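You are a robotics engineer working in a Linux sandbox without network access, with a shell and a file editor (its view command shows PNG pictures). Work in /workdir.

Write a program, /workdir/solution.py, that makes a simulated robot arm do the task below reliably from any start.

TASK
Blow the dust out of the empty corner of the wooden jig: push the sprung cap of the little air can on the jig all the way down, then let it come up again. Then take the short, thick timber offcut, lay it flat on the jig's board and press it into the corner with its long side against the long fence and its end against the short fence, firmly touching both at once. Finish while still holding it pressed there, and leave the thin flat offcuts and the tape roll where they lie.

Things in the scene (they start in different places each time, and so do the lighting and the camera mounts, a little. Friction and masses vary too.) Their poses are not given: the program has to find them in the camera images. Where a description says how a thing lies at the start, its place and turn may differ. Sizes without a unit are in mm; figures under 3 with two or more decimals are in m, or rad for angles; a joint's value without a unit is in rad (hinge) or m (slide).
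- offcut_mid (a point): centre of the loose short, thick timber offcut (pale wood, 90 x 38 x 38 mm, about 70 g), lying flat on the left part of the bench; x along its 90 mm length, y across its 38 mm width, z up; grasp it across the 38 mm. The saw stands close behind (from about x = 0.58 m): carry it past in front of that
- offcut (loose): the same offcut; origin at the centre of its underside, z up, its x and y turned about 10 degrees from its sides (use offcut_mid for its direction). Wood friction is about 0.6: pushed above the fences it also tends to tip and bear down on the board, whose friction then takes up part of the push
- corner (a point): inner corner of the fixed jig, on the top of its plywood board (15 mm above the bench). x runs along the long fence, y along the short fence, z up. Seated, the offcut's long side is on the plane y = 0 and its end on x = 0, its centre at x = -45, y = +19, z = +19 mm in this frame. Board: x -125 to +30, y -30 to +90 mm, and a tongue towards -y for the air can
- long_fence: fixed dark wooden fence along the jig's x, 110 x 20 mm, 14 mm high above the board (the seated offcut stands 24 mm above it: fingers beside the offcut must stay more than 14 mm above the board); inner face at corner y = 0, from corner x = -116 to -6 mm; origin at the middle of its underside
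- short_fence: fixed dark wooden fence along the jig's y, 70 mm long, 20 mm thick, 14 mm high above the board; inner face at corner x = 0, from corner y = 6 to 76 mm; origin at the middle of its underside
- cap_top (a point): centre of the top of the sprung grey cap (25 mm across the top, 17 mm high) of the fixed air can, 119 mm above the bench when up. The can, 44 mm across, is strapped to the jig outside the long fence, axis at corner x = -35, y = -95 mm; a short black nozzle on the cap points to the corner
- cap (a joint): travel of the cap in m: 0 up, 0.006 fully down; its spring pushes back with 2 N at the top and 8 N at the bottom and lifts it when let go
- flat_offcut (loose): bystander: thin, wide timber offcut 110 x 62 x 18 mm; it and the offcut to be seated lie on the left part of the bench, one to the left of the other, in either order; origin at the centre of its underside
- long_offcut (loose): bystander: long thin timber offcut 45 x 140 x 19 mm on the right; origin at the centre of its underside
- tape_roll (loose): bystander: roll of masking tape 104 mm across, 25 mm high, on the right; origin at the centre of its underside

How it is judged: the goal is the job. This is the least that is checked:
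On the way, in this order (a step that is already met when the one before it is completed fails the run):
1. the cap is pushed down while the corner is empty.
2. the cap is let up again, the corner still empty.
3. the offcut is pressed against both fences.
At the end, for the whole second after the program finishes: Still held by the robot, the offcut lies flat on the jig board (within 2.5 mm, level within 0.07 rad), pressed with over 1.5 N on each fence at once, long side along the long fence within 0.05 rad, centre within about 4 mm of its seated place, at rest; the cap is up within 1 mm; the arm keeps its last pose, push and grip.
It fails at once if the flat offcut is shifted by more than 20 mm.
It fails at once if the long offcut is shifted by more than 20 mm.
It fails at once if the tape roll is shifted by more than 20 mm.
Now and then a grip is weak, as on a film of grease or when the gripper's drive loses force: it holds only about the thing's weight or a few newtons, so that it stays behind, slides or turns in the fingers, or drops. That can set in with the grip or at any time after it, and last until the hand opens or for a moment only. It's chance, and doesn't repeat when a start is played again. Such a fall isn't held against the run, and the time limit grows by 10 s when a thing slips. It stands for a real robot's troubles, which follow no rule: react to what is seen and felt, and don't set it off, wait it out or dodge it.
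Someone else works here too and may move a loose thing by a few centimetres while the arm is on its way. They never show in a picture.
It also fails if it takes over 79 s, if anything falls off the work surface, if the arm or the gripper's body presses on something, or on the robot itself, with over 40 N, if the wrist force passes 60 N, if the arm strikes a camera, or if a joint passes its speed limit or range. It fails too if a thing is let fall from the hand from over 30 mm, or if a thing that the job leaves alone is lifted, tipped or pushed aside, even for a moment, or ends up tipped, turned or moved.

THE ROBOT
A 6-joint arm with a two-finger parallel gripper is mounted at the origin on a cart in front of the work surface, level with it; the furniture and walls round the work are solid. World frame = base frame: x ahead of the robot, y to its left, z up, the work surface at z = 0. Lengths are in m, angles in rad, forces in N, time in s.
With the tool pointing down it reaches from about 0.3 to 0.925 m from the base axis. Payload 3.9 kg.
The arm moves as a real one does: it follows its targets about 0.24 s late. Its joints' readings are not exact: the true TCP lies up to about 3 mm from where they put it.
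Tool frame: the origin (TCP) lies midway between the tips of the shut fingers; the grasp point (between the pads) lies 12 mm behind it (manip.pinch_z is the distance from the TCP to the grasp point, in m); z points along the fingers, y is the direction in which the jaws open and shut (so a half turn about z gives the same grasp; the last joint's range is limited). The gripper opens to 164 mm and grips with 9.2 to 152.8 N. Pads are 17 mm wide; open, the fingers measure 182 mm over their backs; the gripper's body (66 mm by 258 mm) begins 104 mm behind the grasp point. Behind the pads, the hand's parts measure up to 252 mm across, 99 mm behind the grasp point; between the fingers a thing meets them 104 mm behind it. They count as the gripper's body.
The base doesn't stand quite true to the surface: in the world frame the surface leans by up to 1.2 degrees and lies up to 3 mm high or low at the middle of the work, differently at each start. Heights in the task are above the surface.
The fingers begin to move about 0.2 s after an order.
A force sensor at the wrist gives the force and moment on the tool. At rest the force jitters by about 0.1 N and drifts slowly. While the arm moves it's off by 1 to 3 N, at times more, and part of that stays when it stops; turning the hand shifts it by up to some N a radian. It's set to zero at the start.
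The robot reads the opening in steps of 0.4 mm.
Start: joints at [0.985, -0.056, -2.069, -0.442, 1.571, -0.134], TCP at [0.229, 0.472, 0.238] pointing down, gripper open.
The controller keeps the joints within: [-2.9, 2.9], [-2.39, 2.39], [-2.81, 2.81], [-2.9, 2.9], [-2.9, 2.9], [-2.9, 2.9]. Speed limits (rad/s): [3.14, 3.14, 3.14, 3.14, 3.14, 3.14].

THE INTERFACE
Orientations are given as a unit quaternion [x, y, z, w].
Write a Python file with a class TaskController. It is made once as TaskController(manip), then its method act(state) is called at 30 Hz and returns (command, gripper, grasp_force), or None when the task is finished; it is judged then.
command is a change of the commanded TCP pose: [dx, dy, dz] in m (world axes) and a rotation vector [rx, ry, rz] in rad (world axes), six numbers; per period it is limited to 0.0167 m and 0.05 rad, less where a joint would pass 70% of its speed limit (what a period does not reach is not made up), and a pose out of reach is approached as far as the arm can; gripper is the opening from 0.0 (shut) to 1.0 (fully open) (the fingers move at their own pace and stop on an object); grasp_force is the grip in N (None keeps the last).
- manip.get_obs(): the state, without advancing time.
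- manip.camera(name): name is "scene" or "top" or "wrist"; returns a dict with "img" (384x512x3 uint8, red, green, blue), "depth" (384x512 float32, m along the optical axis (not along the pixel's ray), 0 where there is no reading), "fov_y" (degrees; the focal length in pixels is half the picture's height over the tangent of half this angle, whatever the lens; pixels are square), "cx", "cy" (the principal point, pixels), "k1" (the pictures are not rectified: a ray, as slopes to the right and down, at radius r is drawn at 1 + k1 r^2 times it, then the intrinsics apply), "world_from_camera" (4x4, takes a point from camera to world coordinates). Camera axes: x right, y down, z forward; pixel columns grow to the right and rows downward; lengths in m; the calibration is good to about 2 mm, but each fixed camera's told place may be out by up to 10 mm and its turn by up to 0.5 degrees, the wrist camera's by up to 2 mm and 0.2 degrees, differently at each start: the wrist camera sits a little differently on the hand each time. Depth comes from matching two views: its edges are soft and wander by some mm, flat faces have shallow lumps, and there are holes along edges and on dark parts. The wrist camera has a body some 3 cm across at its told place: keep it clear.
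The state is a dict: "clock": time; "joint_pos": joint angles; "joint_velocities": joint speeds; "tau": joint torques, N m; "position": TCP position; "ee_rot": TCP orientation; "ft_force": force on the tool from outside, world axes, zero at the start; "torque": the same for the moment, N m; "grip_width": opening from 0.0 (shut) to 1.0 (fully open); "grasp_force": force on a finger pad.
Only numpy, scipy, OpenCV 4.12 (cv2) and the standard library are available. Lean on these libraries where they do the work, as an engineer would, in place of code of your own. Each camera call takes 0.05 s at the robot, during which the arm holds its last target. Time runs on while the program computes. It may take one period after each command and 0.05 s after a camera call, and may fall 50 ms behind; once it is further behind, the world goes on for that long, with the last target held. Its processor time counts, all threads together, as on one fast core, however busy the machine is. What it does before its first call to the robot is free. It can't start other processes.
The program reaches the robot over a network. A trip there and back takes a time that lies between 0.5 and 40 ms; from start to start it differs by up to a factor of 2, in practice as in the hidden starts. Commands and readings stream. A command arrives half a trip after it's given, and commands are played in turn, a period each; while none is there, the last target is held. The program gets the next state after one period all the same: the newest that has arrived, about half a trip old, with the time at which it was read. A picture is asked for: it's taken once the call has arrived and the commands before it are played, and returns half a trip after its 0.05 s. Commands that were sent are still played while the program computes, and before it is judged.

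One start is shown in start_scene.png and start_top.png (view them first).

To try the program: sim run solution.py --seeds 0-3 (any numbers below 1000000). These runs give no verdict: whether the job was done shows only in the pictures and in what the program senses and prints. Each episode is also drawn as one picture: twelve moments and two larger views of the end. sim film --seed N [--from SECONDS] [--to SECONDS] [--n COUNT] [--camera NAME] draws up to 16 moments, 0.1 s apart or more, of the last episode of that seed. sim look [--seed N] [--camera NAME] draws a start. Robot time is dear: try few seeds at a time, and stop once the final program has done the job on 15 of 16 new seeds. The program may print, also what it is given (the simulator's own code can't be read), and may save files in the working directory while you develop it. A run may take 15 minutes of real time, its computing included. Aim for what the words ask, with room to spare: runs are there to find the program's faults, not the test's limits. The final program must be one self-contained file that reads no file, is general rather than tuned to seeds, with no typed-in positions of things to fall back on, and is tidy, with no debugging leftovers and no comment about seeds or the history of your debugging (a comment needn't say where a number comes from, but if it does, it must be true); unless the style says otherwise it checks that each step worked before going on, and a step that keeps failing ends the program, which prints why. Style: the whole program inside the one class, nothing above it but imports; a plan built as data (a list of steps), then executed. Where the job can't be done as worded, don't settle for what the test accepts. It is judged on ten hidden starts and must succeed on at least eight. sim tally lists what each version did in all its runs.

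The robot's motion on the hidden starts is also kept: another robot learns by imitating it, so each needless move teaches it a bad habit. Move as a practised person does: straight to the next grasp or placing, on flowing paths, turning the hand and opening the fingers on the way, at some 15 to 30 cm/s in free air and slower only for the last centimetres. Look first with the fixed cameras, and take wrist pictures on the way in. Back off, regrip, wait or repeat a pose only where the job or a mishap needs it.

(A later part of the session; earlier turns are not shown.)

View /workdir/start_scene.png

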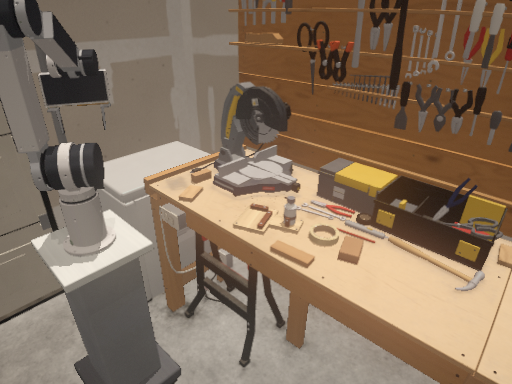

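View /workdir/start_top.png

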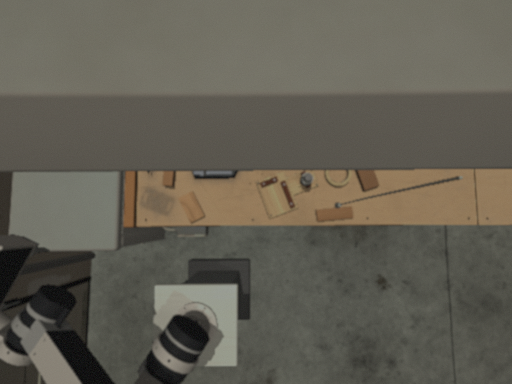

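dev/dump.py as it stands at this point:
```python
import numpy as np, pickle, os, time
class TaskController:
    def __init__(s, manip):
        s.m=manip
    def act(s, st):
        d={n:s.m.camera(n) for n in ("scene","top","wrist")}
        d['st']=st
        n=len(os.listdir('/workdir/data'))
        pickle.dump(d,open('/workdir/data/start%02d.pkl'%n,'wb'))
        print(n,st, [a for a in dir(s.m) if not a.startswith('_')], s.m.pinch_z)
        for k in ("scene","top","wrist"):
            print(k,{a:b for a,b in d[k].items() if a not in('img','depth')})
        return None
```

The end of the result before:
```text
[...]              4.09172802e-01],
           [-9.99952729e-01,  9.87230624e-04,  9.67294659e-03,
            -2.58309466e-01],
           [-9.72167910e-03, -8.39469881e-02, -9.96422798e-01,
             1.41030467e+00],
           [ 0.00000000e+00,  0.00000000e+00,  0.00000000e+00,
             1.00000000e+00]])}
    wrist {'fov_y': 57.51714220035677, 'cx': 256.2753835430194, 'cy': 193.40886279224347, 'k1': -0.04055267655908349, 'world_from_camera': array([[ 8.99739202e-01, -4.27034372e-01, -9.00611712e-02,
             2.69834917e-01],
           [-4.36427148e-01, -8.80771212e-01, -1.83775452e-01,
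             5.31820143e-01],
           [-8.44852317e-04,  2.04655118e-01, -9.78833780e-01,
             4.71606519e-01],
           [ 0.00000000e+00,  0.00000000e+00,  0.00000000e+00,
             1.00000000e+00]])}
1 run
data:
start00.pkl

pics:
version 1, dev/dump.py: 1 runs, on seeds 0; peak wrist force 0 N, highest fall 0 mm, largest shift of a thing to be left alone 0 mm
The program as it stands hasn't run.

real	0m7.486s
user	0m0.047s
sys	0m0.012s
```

```bash
cd /workdir; sed -i '/print(n,st/,+2d' dev/dump.py; sim run dev/dump.py --seeds 1-7 | grep seed; cat > dev/c.py <<'E'
import numpy as np, cv2, pickle
def cloud(c):
    h,w=c['depth'].shape
    f=h/2/np.tan(np.radians(c['fov_y'])/2)
    u,v=np.meshgrid(np.arange(w),np.arange(h))
    x=(u-c['cx'])/f;y=(v-c['cy'])/f
    a,b=x.copy(),y.copy()
    for _ in range(6):
        s=1+c['k1']*(a*a+b*b);a=x/s;b=y/s
    d=c['depth']
    P=np.stack([a*d,b*d,d],-1)
    T=c['world_from_camera']
    return P@T[:3,:3].T+T[:3,3], d>0
def ortho(c,x0=.3,x1=.8,y0=-.6,y1=.6,res=.002,z1=.13,sp=2):
    P,ok=cloud(c);p=P[ok];col=c['img'][ok]
    k=(p[:,2]<.2)&(p[:,2]>-.05);p=p[k];col=col[k]
    o=np.argsort(p[:,2]);p=p[o];col=col[o]
    H=int((x1-x0)/res);W=int((y1-y0)/res)
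    A=np.zeros((H,W,3),np.uint8);Z=np.zeros((H,W,3),np.uint8)
    zc=cv2.applyColorMap(np.clip((p[:,2]+.015)/z1*255,0,255).astype(np.uint8)[:,None],cv2.COLORMAP_TURBO)[:,0]
    i=((x1-p[:,0])/res).astype(int);j=((y1-p[:,1])/res).astype(int)
    for a in range(sp):
      for b in range(sp):
        k=(i+a>=0)&(i+a<H)&(j+b>=0)&(j+b<W)
        A[i[k]+a,j[k]+b]=col[k][:,::-1];Z[i[k]+a,j[k]+b]=zc[k]
    return A,Z
E
cat > dev/v1.py <<'E'
from c import *
rows=[];rows2=[]
for n in range(8):
    d=pickle.load(open('/workdir/data/start%02d.pkl'%n,'rb'))
    a,z=ortho(d['scene']);a2,z2=ortho(d['top'])
    rows.append(np.hstack([a,z,z2]))
    rows2.append(np.hstack([cv2.resize(d['scene']['img'][130:290,130:400,::-1],None,fx=2.4,fy=2.4,interpolation=cv2.INTER_CUBIC),d['top']['img'][...,::-1],d['wrist']['img'][...,::-1]]))
for k in range(2):
  cv2.imwrite(f'/workdir/pics/o{k}.png',np.vstack(rows[4*k:4*k+4]))
  cv2.imwrite(f'/workdir/pics/i{k}.png',np.vstack(rows2[4*k:4*k+4]))
E
cd dev; python3 v1.py
```

View /workdir/pics/o0.png

View /workdir/pics/i0.png

View /workdir/pics/i1.png

View /workdir/pics/o1.png

```text
seed 1: ran (1.47 s)
seed 2: ran (1.47 s)
seed 3: ran (1.47 s)
seed 4: ran (1.48 s)
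seed 5: ran (1.48 s)
seed 6: ran (1.48 s)
seed 7: ran (1.47 s)
```

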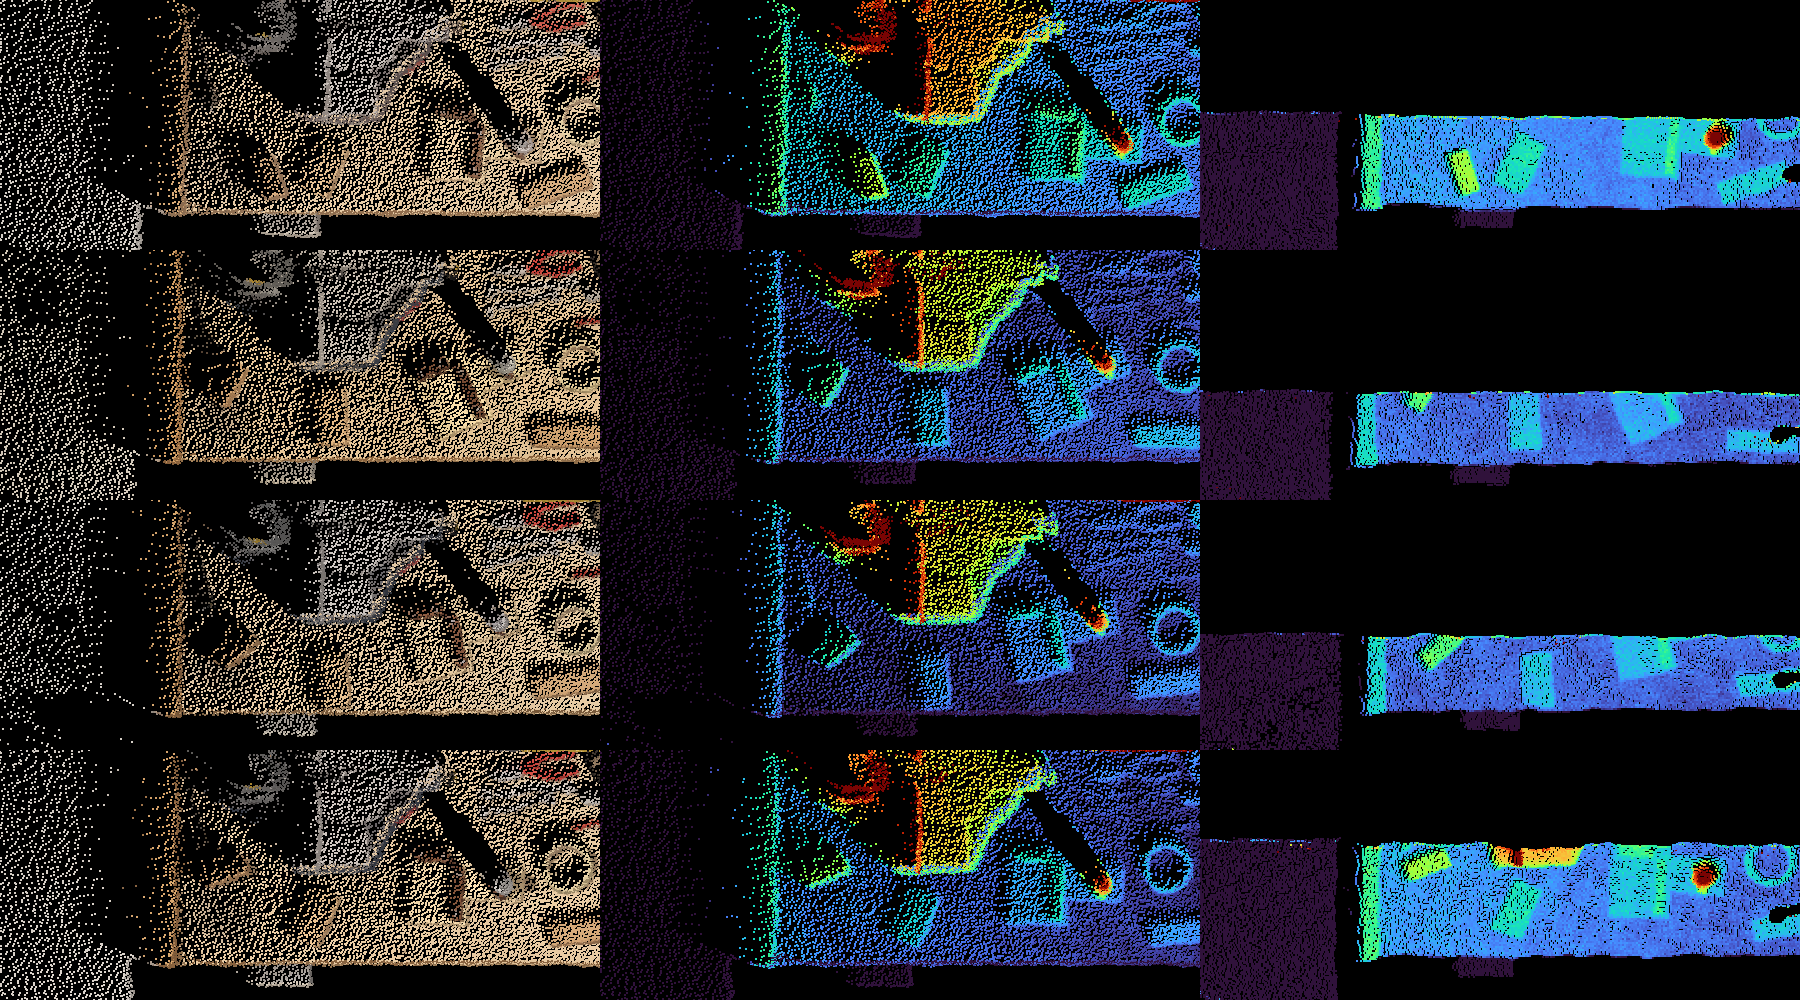

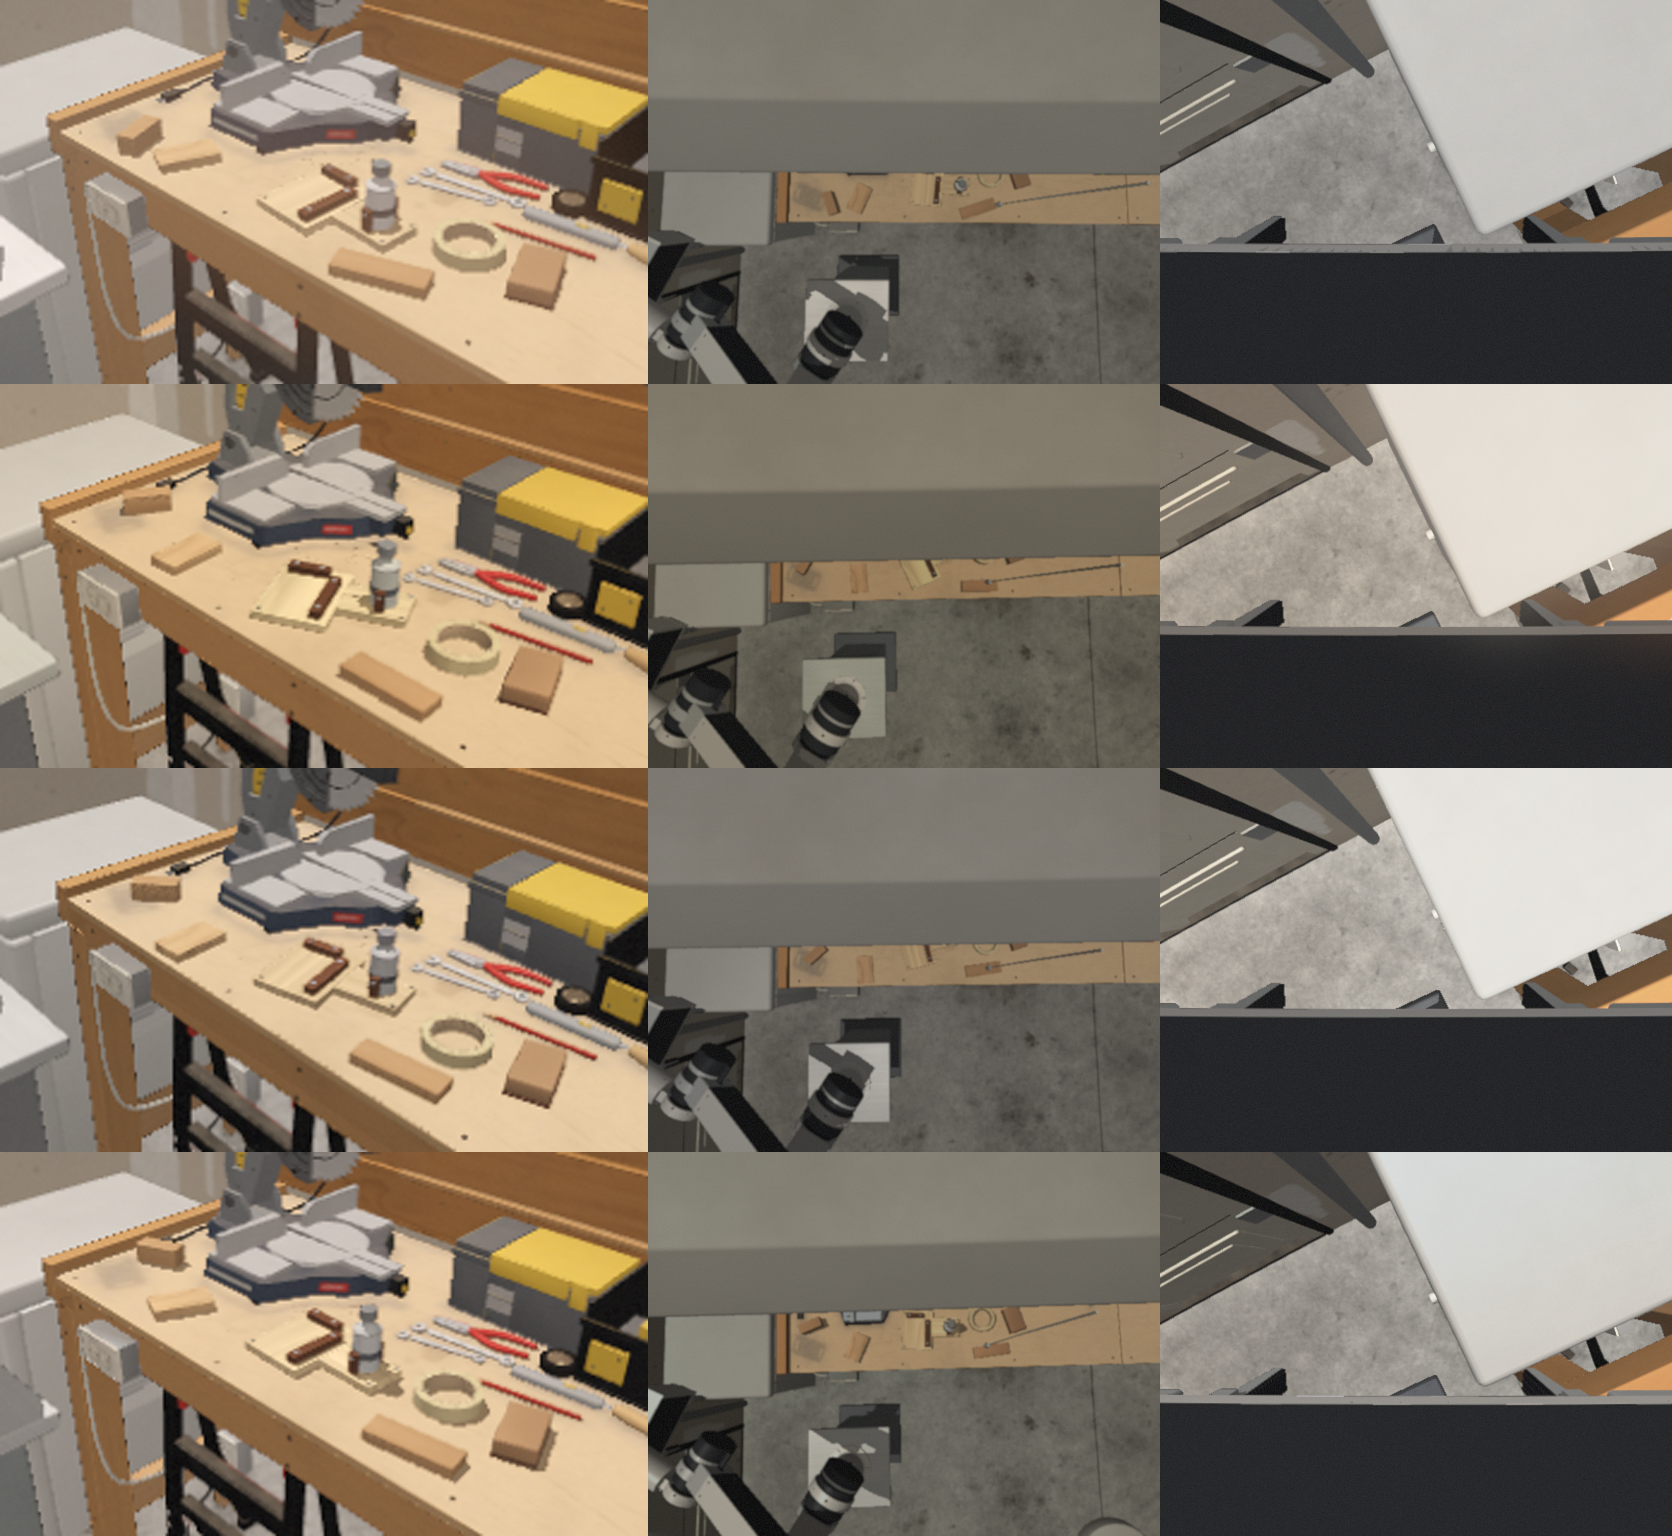

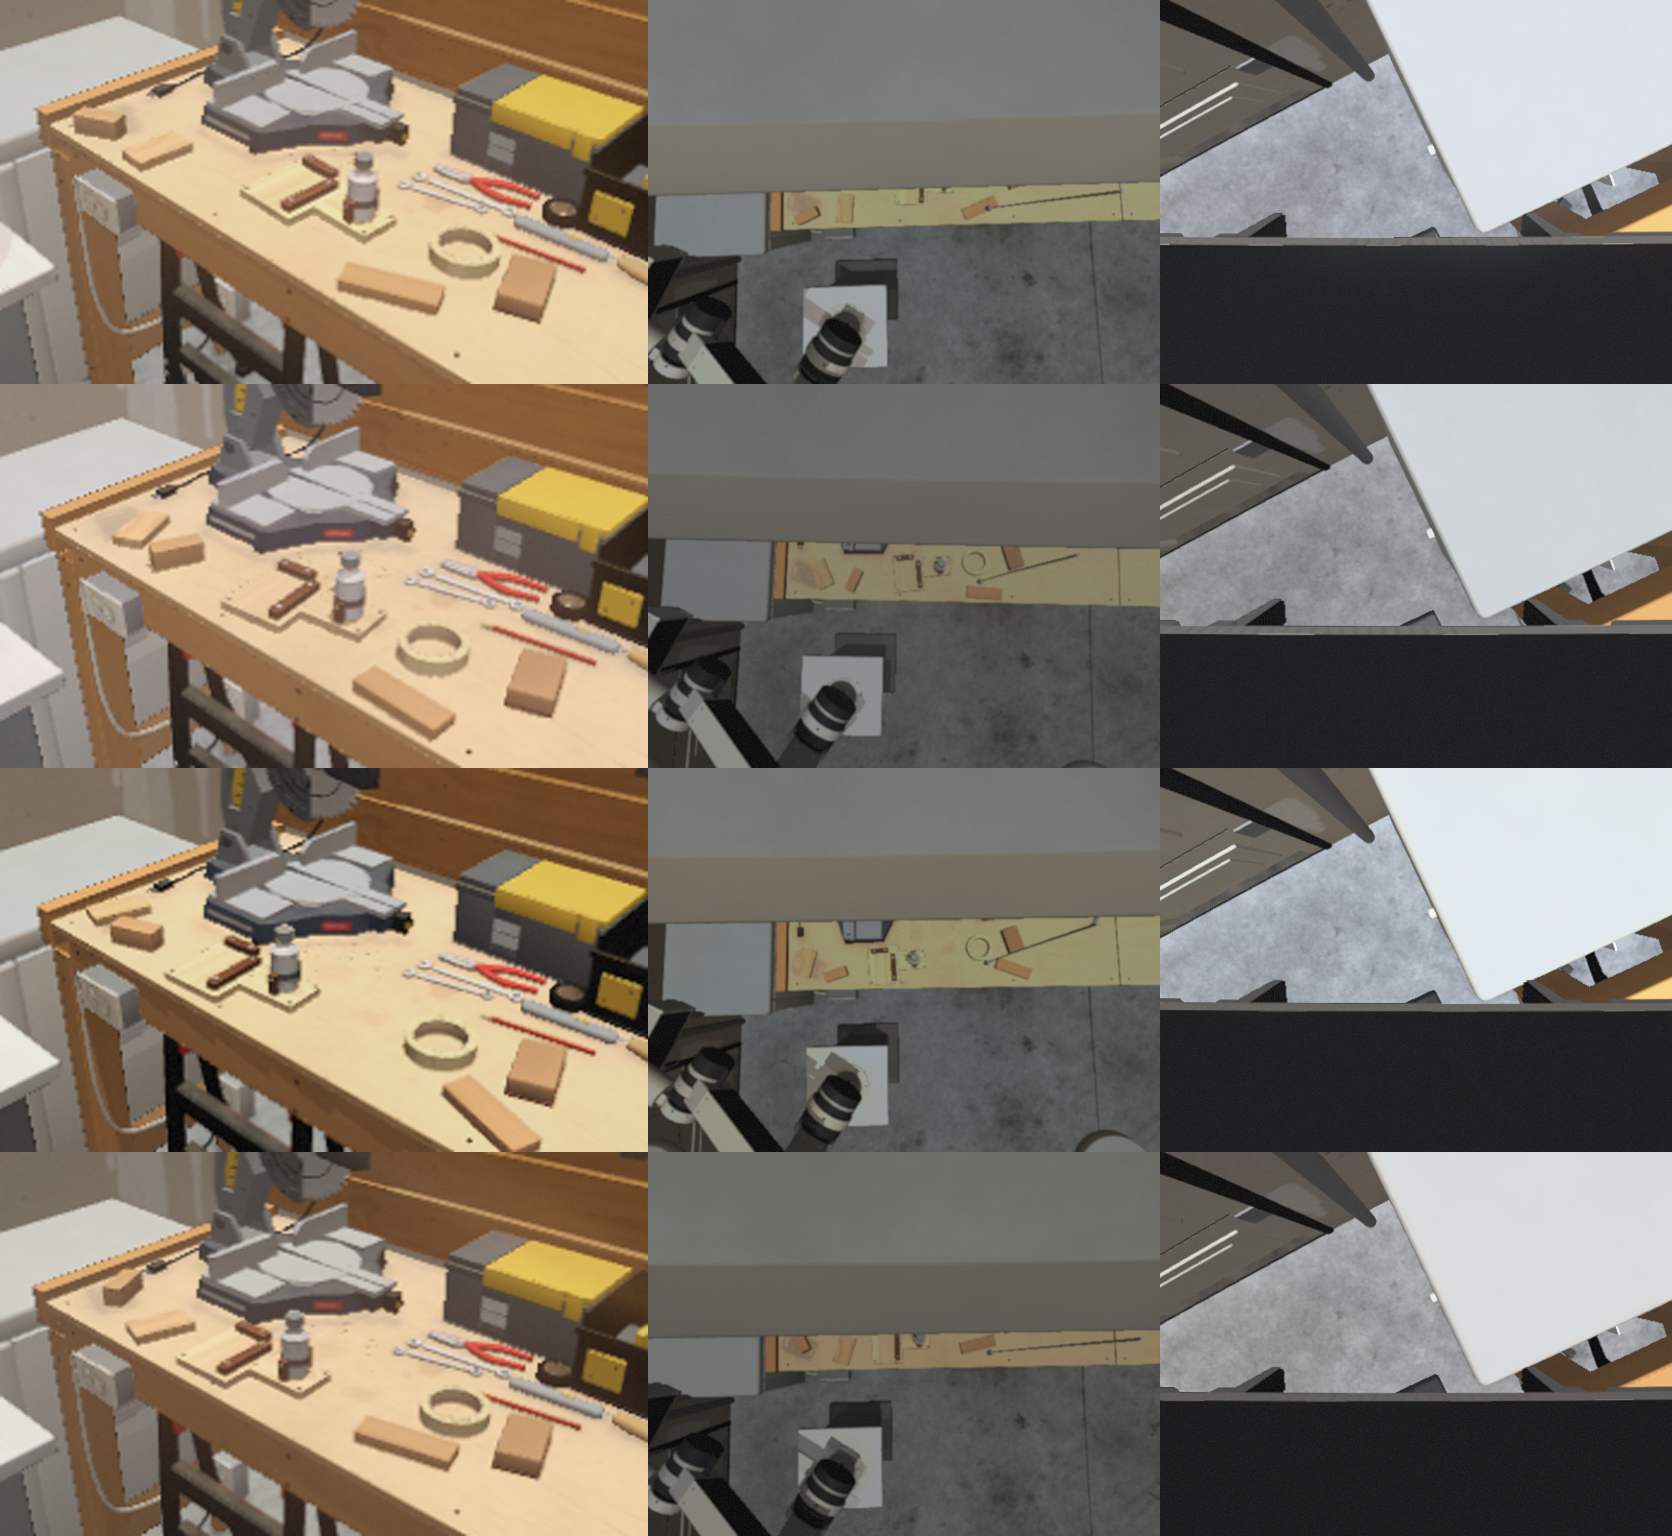

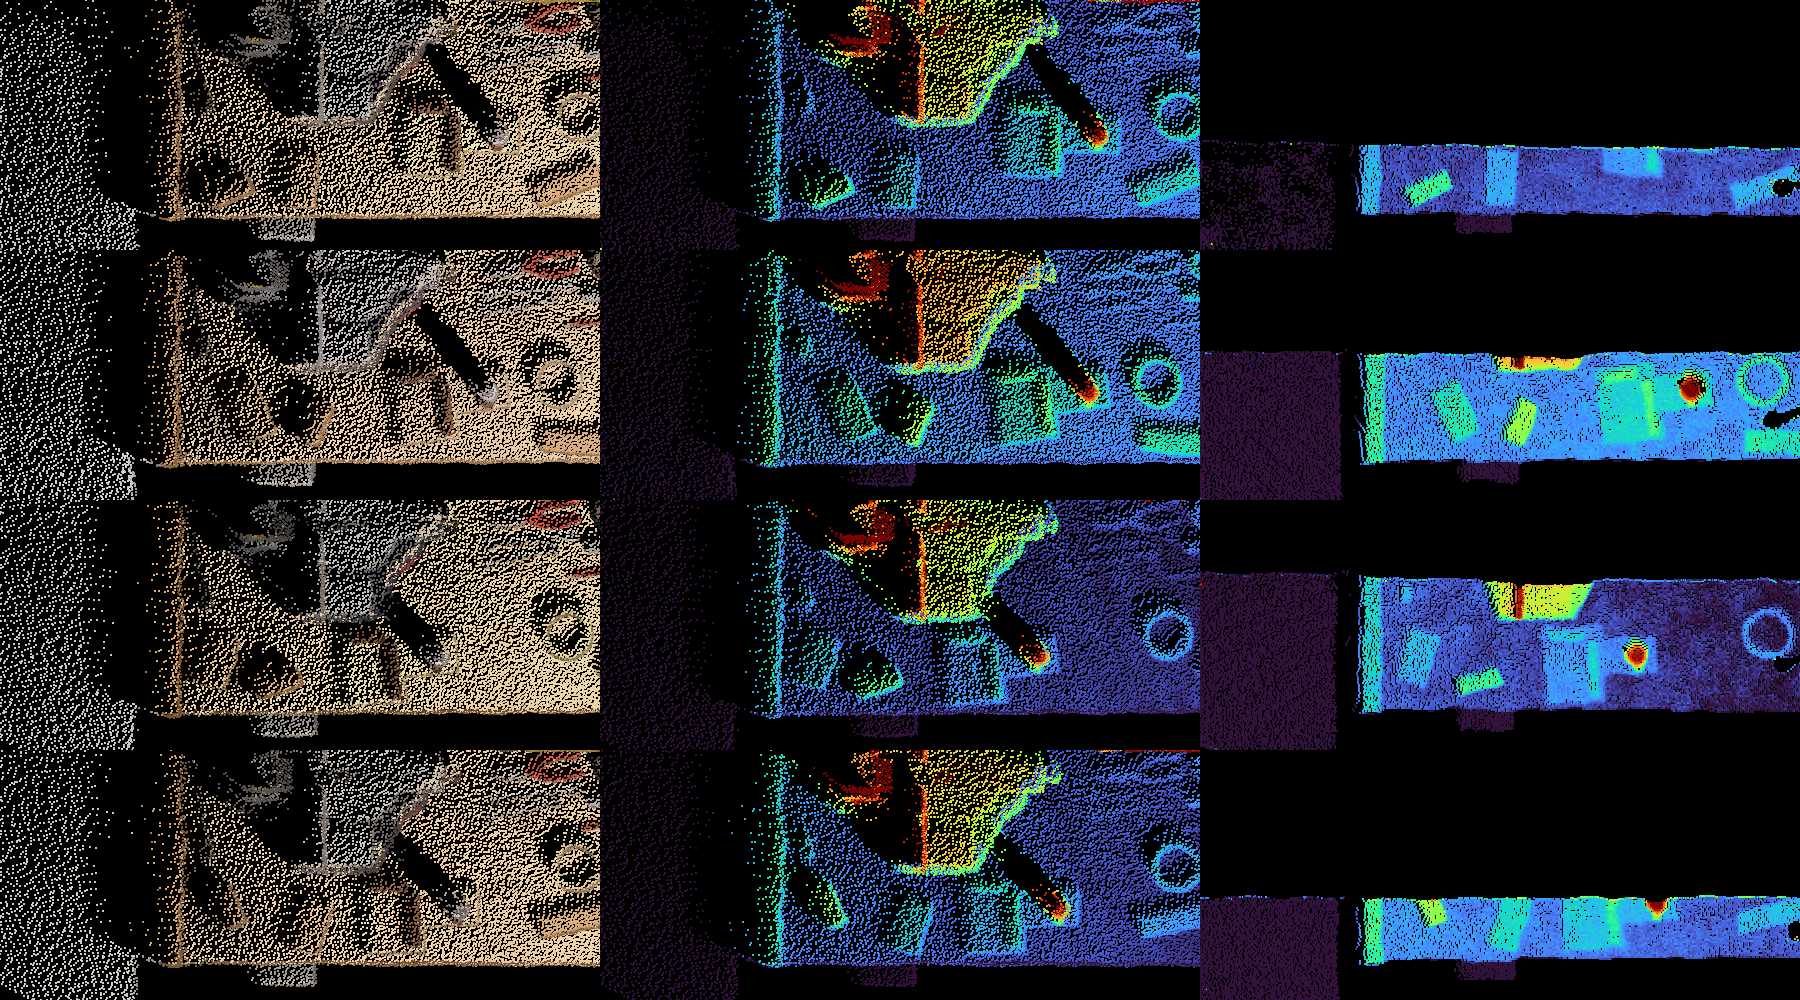

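```bash
cd /workdir/dev; cat > v2.py <<'E'
from c import *
from scipy import ndimage as ni
np.set_printoptions(precision=3,suppress=True,linewidth=220)
Z=np.zeros((300,400))
for n in range(8):
    d=pickle.load(open('/workdir/data/start%02d.pkl'%n,'rb'))
    P,ok=cloud(d['top']);p=P[ok];k=(p[:,0]>.38)&(p[:,0]<.47)&(p[:,2]>.2)&(p[:,2]<1.1)&(p[:,1]<-.3)
    print(n,'rod',k.sum(),p[k][np.argsort(p[k][:,2])[:2]] if k.any() else '', d['top']['world_from_camera'][:3,3],d['scene']['world_from_camera'][:3,3])
    P,ok=cloud(d['scene']);p=P[ok]
    i=((0.95-p[:,0])/.0025/1).astype(int)//2;j=((.4-p[:,1])/.0025).astype(int)//2
    k=(i>=0)&(i<150)&(j>=0)&(j<240)&(p[:,2]<1)
    np.maximum.at(Z,(i[k],j[k]),p[k,2])
Z=Z[:150,:240]
im=cv2.resize(cv2.applyColorMap(np.clip(Z/.4*255,0,255).astype(np.uint8),cv2.COLORMAP_TURBO),None,fx=5,fy=5,interpolation=0)
for x in np.arange(.3,.95,.1):
    cv2.line(im,(0,int((.95-x)*1000)),(1200,int((.95-x)*1000)),(255,255,255));cv2.putText(im,'%.1f'%x,(0,int((.95-x)*1000)),0,.5,(255,255,255))
for y in np.arange(-.7,.4,.1):
    cv2.line(im,(int((.4-y)*1000),0),(int((.4-y)*1000),750),(255,255,255));cv2.putText(im,'%.1f'%y,(int((.4-y)*1000),740),0,.5,(255,255,255))
cv2.imwrite('../pics/a.png',im)
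print((Z[50:82:2,50:125:3]*1000).astype(int))
E
python3 v2.py
```

View /workdir/pics/a.png

```text
0 rod 80 [[ 0.435 -0.546  0.215]
 [ 0.455 -0.638  0.221]] [ 0.409 -0.258  1.41 ] [-0.287 -1.072  0.679]
1 rod 126 [[ 0.457 -0.809  0.219]
 [ 0.419 -0.515  0.226]] [ 0.427 -0.25   1.401] [-0.258 -1.045  0.697]
2 rod 82 [[ 0.464 -0.794  0.378]
 [ 0.464 -0.699  0.392]] [ 0.38  -0.27   1.423] [-0.296 -1.053  0.672]
3 rod 76 [[ 0.462 -0.55   0.247]
 [ 0.455 -0.524  0.35 ]] [ 0.388 -0.281  1.432] [-0.296 -1.071  0.675]
4 rod 275 [[ 0.455 -0.743  0.201]
 [ 0.431 -0.632  0.205]] [ 0.423 -0.249  1.399] [-0.268 -1.037  0.724]
5 rod 83 [[ 0.462 -0.521  0.525]
 [ 0.464 -0.504  0.56 ]] [ 0.409 -0.277  1.434] [-0.259 -1.036  0.721]
6 rod 97 [[ 0.468 -0.551  0.405]
 [ 0.464 -0.518  0.479]] [ 0.383 -0.279  1.425] [-0.278 -1.046  0.671]
7 rod 190 [[ 0.444 -0.596  0.2  ]
 [ 0.421 -0.554  0.204]] [ 0.391 -0.268  1.398] [-0.309 -1.066  0.66 ]
[[ 46  62  81 122 129 132 110  91  92   0   0 104 120 113  81  79  61  74  74  73  76  75  64  61  60]
 [ 28  51  63  67 104   0  71  83   0  86   0 114 119 112 122  62  78  73  77  63  70  67  73  53  60]
 [ 15  46  55  59  49  69   0   0   0   0  92  99  74 122  78  78  76  76  75  74  67  72  64  64  54]
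 [ 11   2  27  12  62   0  64   0   0   0   0 100 115 116  70  75  75  79  73  72  72  71  62  62  53]
 [ 10   8   8  48  60   0   0   0   0   0   0  99 120 124  64  69  63  74  76  72  71  63  57  63  61]
 [  7  19   0  22  12   0   0   0   0   0   0 114 105 124  63  63  62  73  69  76  70  61  60  51  31]
 [  1  17  21   6   8   0   0   0   0   0  97 101 114 113  72  72  71  75  74  69  73  60  59  40  12]
 [ 16   8   0  17  16   0   0   0   0   0   0 109 112 120  75  69  71  68  71  77  74  62  59  11  11]
 [  7   1  12  17   6   8   0   0   0   0   0 103 110 113  70  67  72  74  72  67  76  63  53  11  11]
 [ 11   9  16   9  18   5  42   0   0   0   0  99 118 113  70  73  73  72  71  75  70  60  52   8  11]
 [  8   7  23  15  17   7  16  20   0   0   0   0 115 111 118  72  66  67  68  69  61  61  51  45  13]
 [  7   7  36   7  11   8  13  44   0   0   0 102 110 124  74  75  72  72  73  65  68  59  13  14  10]
 [ 11  45   9  18  14   9   4   0  18  60  99  75 118 112  65  73  73  71  73  68  73  51  12   8  15]
 [ 44  16  30  46  13   4   7  16  29  45  65  94 113 125  73  69  72  62  63  66  67  24   2   0  13]
 [ 46  34  39  35   9  16  15   7   9  34  52  54 106 107  53  57  60  61  56  60  53  10  16  32  12]
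 [ 45  44  38  16   0   6   5  10  17   5  14  35  41  42  47  13   6   0  16  24  13  10  20  33  38]]
```

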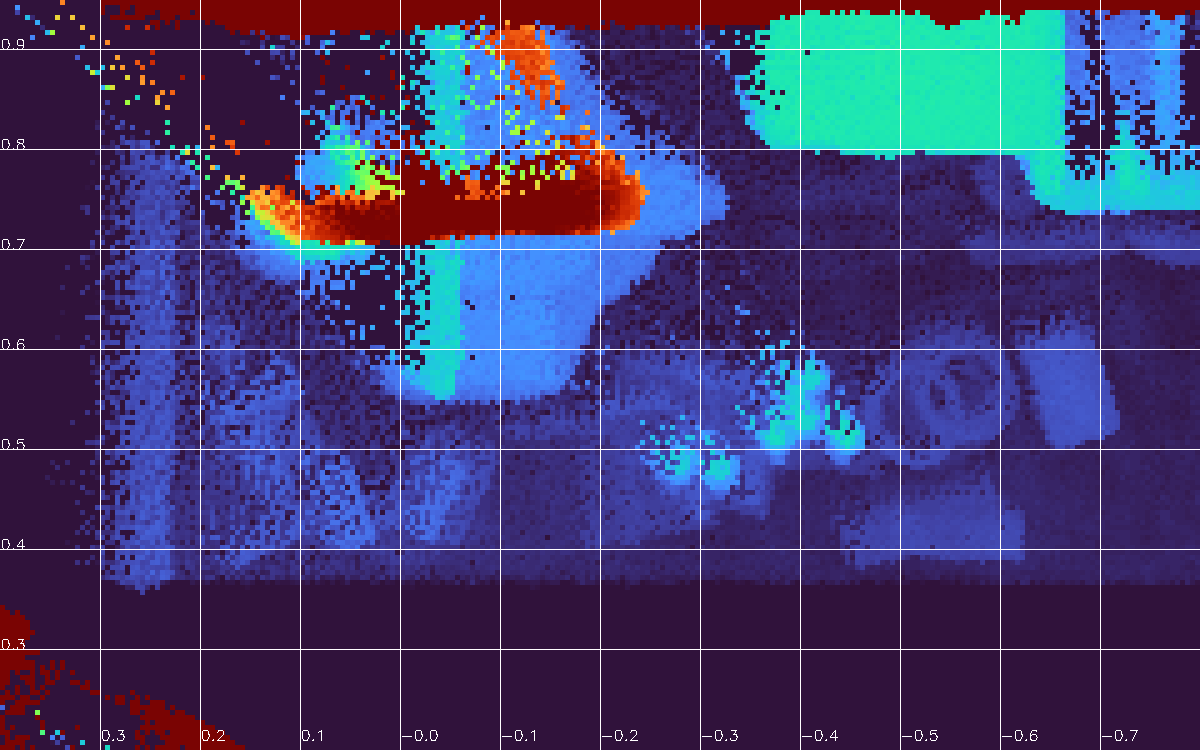

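```bash
cd /workdir/dev; cat > v3.py <<'E'
from c import *
from scipy import ndimage as ni
import time
np.set_printoptions(precision=3,suppress=True,linewidth=220)
def plane(p):
    q=p[(abs(p[:,2])<.03)&(p[:,0]>.3)&(np.hypot(p[:,0],p[:,1])<.925)][::3]
    A=np.c_[q[:,:2],np.ones(len(q))];c=np.array([0,0,np.median(q[:,2])])
    for tol in(.015,.01,.006,.004,.004,.004):
        k=abs(A@c-q[:,2])<tol;c=np.linalg.lstsq(A[k],q[k,2],rcond=None)[0]
    return c
rows=[]
for n in range(8):
    d=pickle.load(open('/workdir/data/start%02d.pkl'%n,'rb'))
    P,ok=cloud(d['scene']);c=plane(P[ok]);print(n,c)
    H=P[...,2]-P[...,:2]@c[:2]-c[2]
    ok&=(P[...,0]>.3)&(np.hypot(P[...,0],P[...,1])<.925)
    for lo,hi in((.027,.3),(.06,.3)):
        L,m=ni.label(ok&(H>lo)&(H<hi))
        for i in range(1,m+1):
            k=L==i
            if k.sum()<15: continue
            p=P[k];r=cv2.minAreaRect(p[:,:2].astype(np.float32)*1000)
            if max(r[1])<170: print('   ',lo,k.sum(),np.median(p[:,:2],0),np.percentile(H[k],[50,90,100]),np.round(r[0]),np.round(r[1]),round(r[2]),d['scene']['img'][k].mean(0))
    im=cv2.applyColorMap(np.clip((H+.005)/.06*255,0,255).astype(np.uint8),cv2.COLORMAP_TURBO);im[~ok]=0
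    rows.append(cv2.resize(im[140:280,130:400],None,fx=3,fy=3,interpolation=0))
cv2.imwrite('../pics/a.png',np.vstack([np.hstack(rows[i:i+2]) for i in(0,2,4,6)]))
E
python3 v3.py
```

View /workdir/pics/a.png

```text
0 [-0.001  0.018  0.016]
    0.027 19 [ 0.893 -0.149] [0.289 0.298 0.3  ] [ 861. -171.] [118.   9.] 32 [45.579 37.842 33.684]
    0.027 27 [0.322 0.451] [0.266 0.294 0.299] [317. 441.] [57.  8.] 61 [126.    121.185 117.519]
    0.027 352 [ 0.81  -0.412] [0.084 0.126 0.134] [ 815. -401.] [107.  28.] 71 [105.304  93.798  86.812]
    0.027 116 [0.443 0.053] [0.035 0.038 0.04 ] [448.  65.] [99. 59.] 18 [185.888 149.422 112.112]
    0.027 70 [ 0.5   -0.355] [0.029 0.031 0.033] [ 499. -354.] [ 22. 102.] 83 [146.743 107.757  83.114]
    0.027 237 [ 0.555 -0.687] [0.029 0.031 0.033] [ 559. -681.] [96. 55.] 18 [195.73  154.789 115.671]
    0.06 19 [ 0.893 -0.149] [0.289 0.298 0.3  ] [ 861. -171.] [118.   9.] 32 [45.579 37.842 33.684]
    0.06 27 [0.322 0.451] [0.266 0.294 0.299] [317. 441.] [57.  8.] 61 [126.    121.185 117.519]
    0.06 252 [ 0.811 -0.413] [0.1   0.128 0.134] [ 815. -401.] [107.  28.] 71 [105.016  93.976  87.242]
    0.06 20 [ 0.76  -0.283] [0.062 0.064 0.065] [ 758. -281.] [50. 24.] 32 [194.8  185.9  179.95]
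    0.06 16 [ 0.725 -0.248] [0.061 0.062 0.062] [ 729. -250.] [19. 36.] 4 [194.375 185.438 179.812]
    0.06 164 [ 0.51  -0.449] [0.086 0.114 0.121] [ 546. -423.] [118.  39.] 39 [167.207 155.11  146.354]
1 [-0.009  0.003  0.004]
    0.027 290 [ 0.821 -0.398] [0.079 0.123 0.134] [ 826. -385.] [99. 25.] 67 [81.324 76.045 70.397]
    0.027 100 [0.526 0.135] [0.035 0.039 0.041] [536. 147.] [62. 89.] 56 [189.64 146.29 100.3 ]
    0.027 263 [ 0.566 -0.415] [0.068 0.107 0.12 ] [ 594. -386.] [128.  40.] 47 [138.095 129.11  116.692]
    0.027 18 [ 0.545 -0.332] [0.028 0.032 0.032] [ 546. -332.] [38. 14.] 21 [117.778  80.333  59.278]
    0.027 19 [ 0.484 -0.356] [0.028 0.029 0.029] [ 490. -353.] [43. 16.] 28 [121.     85.579  64.684]
    0.027 320 [ 0.561 -0.673] [0.031 0.033 0.035] [ 568. -671.] [95. 63.] 15 [189.844 145.172 101.709]
    0.06 199 [ 0.821 -0.396] [0.098 0.126 0.134] [ 825. -385.] [99. 25.] 68 [82.764 77.302 71.377]
    0.06 155 [ 0.569 -0.412] [0.085 0.113 0.12 ] [ 601. -383.] [115.  36.] 46 [152.258 145.574 133.51 ]
2 [ 0.024  0.002 -0.017]
    0.027 19 [ 0.888 -0.132] [0.285 0.296 0.298] [ 890. -131.] [63. 10.] 31 [27.789 26.    24.895]
    0.027 415 [ 0.811 -0.405] [0.087 0.127 0.133] [ 817. -401.] [127.  39.] 79 [86.513 81.349 74.388]
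    0.027 97 [0.5   0.119] [0.034 0.039 0.041] [508. 128.] [61. 86.] 36 [179.701 142.515 102.753]
    0.027 29 [ 0.574 -0.26 ] [0.028 0.03  0.031] [ 575. -256.] [20. 53.] 14 [133.862  92.517  70.966]
    0.027 67 [ 0.514 -0.316] [0.029 0.032 0.032] [ 517. -314.] [104.  22.] 11 [140.328  98.672  75.851]
    0.027 286 [ 0.554 -0.671] [0.03  0.033 0.035] [ 560. -669.] [97. 53.] 15 [192.381 151.72  111.818]
    0.06 19 [ 0.888 -0.132] [0.285 0.296 0.298] [ 890. -131.] [63. 10.] 31 [27.789 26.    24.895]
    0.06 304 [ 0.811 -0.406] [0.102 0.128 0.133] [ 817. -402.] [126.  39.] 79 [89.632 83.888 75.24 ]
    0.06 162 [ 0.552 -0.398] [0.085 0.114 0.12 ] [ 595. -362.] [141.  38.] 42 [144.426 137.926 134.006]
3 [0.008 0.022 0.001]
    0.027 27 [ 0.893 -0.129] [0.289 0.298 0.3  ] [ 885. -134.] [84. 12.] 30 [29.259 27.074 26.963]
    0.027 424 [ 0.81  -0.403] [0.09  0.129 0.135] [ 813. -396.] [120.  39.] 65 [93.535 86.915 78.877]
    0.027 100 [0.554 0.144] [0.035 0.038 0.042] [561. 154.] [ 53. 102.] 19 [181.68 142.4  101.92]
    0.027 256 [ 0.523 -0.41 ] [0.065 0.108 0.12 ] [ 539. -396.] [70. 48.] 33 [133.543 124.809 118.961]
    0.027 96 [ 0.533 -0.314] [0.029 0.031 0.032] [ 539. -302.] [153.  65.] 28 [126.198  85.979  64.698]
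    0.027 257 [ 0.553 -0.667] [0.029 0.031 0.033] [ 560. -664.] [97. 57.] 17 [193.187 150.595 110.284]
    0.06 27 [ 0.893 -0.129] [0.289 0.298 0.3  ] [ 885. -134.] [84. 12.] 30 [29.259 27.074 26.963]
    0.06 82 [ 0.757 -0.145] [0.061 0.063 0.065] [ 768. -145.] [167.  58.] 19 [202.841 194.11  187.561]
    0.06 316 [ 0.809 -0.404] [0.104 0.131 0.135] [ 813. -396.] [120.  38.] 65 [97.392 89.968 79.921]
    0.06 26 [ 0.737 -0.245] [0.062 0.063 0.064] [ 736. -241.] [55. 26.] 88 [201.385 192.115 186.308]
    0.06 18 [ 0.765 -0.256] [0.062 0.064 0.064] [ 768. -261.] [43. 22.] 84 [198.889 189.556 183.333]
    0.06 141 [ 0.527 -0.41 ] [0.084 0.114 0.12 ] [ 540. -400.] [59. 36.] 30 [147.071 140.809 135.844]
4 [-0.016 -0.004  0.011]
    0.027 444 [ 0.807 -0.406] [0.093 0.13  0.136] [ 811. -400.] [128.  39.] 65 [102.847  88.93   75.815]
    0.027 106 [0.412 0.137] [0.035 0.037 0.04 ] [419. 148.] [54. 98.] 25 [194.736 154.123 112.509]
    0.027 279 [ 0.523 -0.402] [0.068 0.108 0.119] [ 556. -375.] [115.  51.] 39 [157.556 139.731 128.556]
    0.027 15 [ 0.579 -0.281] [0.028 0.03  0.032] [ 581. -279.] [14. 33.] 1 [143.6   101.867  77.8  ]
    0.027 48 [ 0.513 -0.312] [0.029 0.03  0.031] [ 520. -309.] [22. 89.] 89 [149.688 104.062  77.375]
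    0.027 284 [ 0.549 -0.672] [0.029 0.031 0.034] [ 555. -669.] [97. 59.] 16 [202.954 158.408 115.106]
    0.06 344 [ 0.808 -0.407] [0.105 0.131 0.136] [ 810. -403.] [121.  39.] 65 [105.637  91.677  77.157]
    0.06 77 [ 0.75  -0.253] [0.061 0.063 0.065] [ 748. -248.] [68. 65.] 89 [184.727 180.468 177.649]
    0.06 164 [ 0.525 -0.401] [0.085 0.115 0.119] [ 544. -384.] [72. 40.] 41 [170.994 155.762 147.024]
5 [-0.011  0.005  0.016]
    0.027 363 [ 0.817 -0.398] [0.083 0.126 0.134] [ 822. -390.] [118.  30.] 70 [102.3    88.353  81.344]
    0.027 132 [ 0.452 -0.038] [0.037 0.041 0.043] [459. -28.] [60. 87.] 64 [197.606 156.379 115.068]
    0.027 270 [ 0.51  -0.382] [0.066 0.105 0.118] [ 560. -341.] [166.  47.] 38 [156.459 141.048 134.048]
    0.027 61 [ 0.486 -0.294] [0.029 0.032 0.033] [ 492. -292.] [100.  19.] 7 [144.787 102.393  78.311]
    0.027 295 [ 0.561 -0.667] [0.03  0.032 0.034] [ 566. -664.] [97. 55.] 18 [201.647 157.983 118.064]
    0.06 255 [ 0.817 -0.397] [0.1   0.13  0.134] [ 822. -390.] [118.  30.] 70 [101.961  88.675  81.729]
    0.06 155 [ 0.512 -0.38 ] [0.084 0.113 0.118] [ 530. -366.] [73. 36.] 40 [169.994 158.581 154.581]
6 [-0.002  0.013 -0.   ]
    0.027 15 [0.5   0.769] [0.281 0.297 0.3  ] [489. 754.] [51. 11.] 49 [139.333 128.2   116.2  ]
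    0.027 379 [ 0.815 -0.4  ] [0.083 0.126 0.136] [ 818. -390.] [113.  35.] 65 [72.654 68.063 63.435]
    0.027 121 [0.43  0.036] [0.035 0.039 0.041] [436.  48.] [ 55. 103.] 17 [193.364 150.248 104.835]
    0.027 23 [ 0.522 -0.129] [0.029 0.03  0.031] [ 522. -133.] [17. 55.] 7 [122.304  83.087  61.913]
    0.027 312 [ 0.556 -0.672] [0.031 0.032 0.034] [ 566. -669.] [104.  57.] 19 [204.708 158.061 112.724]
    0.06 15 [0.5   0.769] [0.281 0.297 0.3  ] [489. 754.] [51. 11.] 49 [139.333 128.2   116.2  ]
    0.06 267 [ 0.816 -0.401] [0.099 0.13  0.136] [ 817. -393.] [108.  35.] 65 [73.869 69.442 64.978]
    0.06 71 [ 0.754 -0.256] [0.062 0.063 0.065] [ 750. -251.] [63. 66.] 10 [177.915 177.423 174.042]
    0.06 161 [ 0.483 -0.283] [0.084 0.113 0.12 ] [ 499. -265.] [71. 42.] 45 [148.727 140.646 131.553]
7 [0.009 0.019 0.   ]
    0.027 379 [ 0.808 -0.411] [0.087 0.127 0.134] [ 815. -398.] [128.  32.] 64 [93.259 80.211 70.266]
    0.027 91 [0.484 0.132] [0.035 0.04  0.042] [491. 147.] [104.  51.] 25 [185.758 147.484 107.736]
    0.027 19 [ 0.485 -0.23 ] [0.028 0.03  0.031] [ 485. -230.] [12. 46.] 89 [140.263  96.526  71.158]
    0.027 249 [ 0.545 -0.681] [0.03  0.032 0.035] [ 557. -672.] [99. 59.] 19 [198.675 155.49  113.667]
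    0.06 278 [ 0.808 -0.412] [0.102 0.129 0.134] [ 815. -398.] [128.  32.] 64 [94.183 81.612 71.183]
    0.06 171 [ 0.478 -0.321] [0.084 0.114 0.12 ] [ 497. -303.] [86. 42.] 42 [146.363 136.07  126.825]
```

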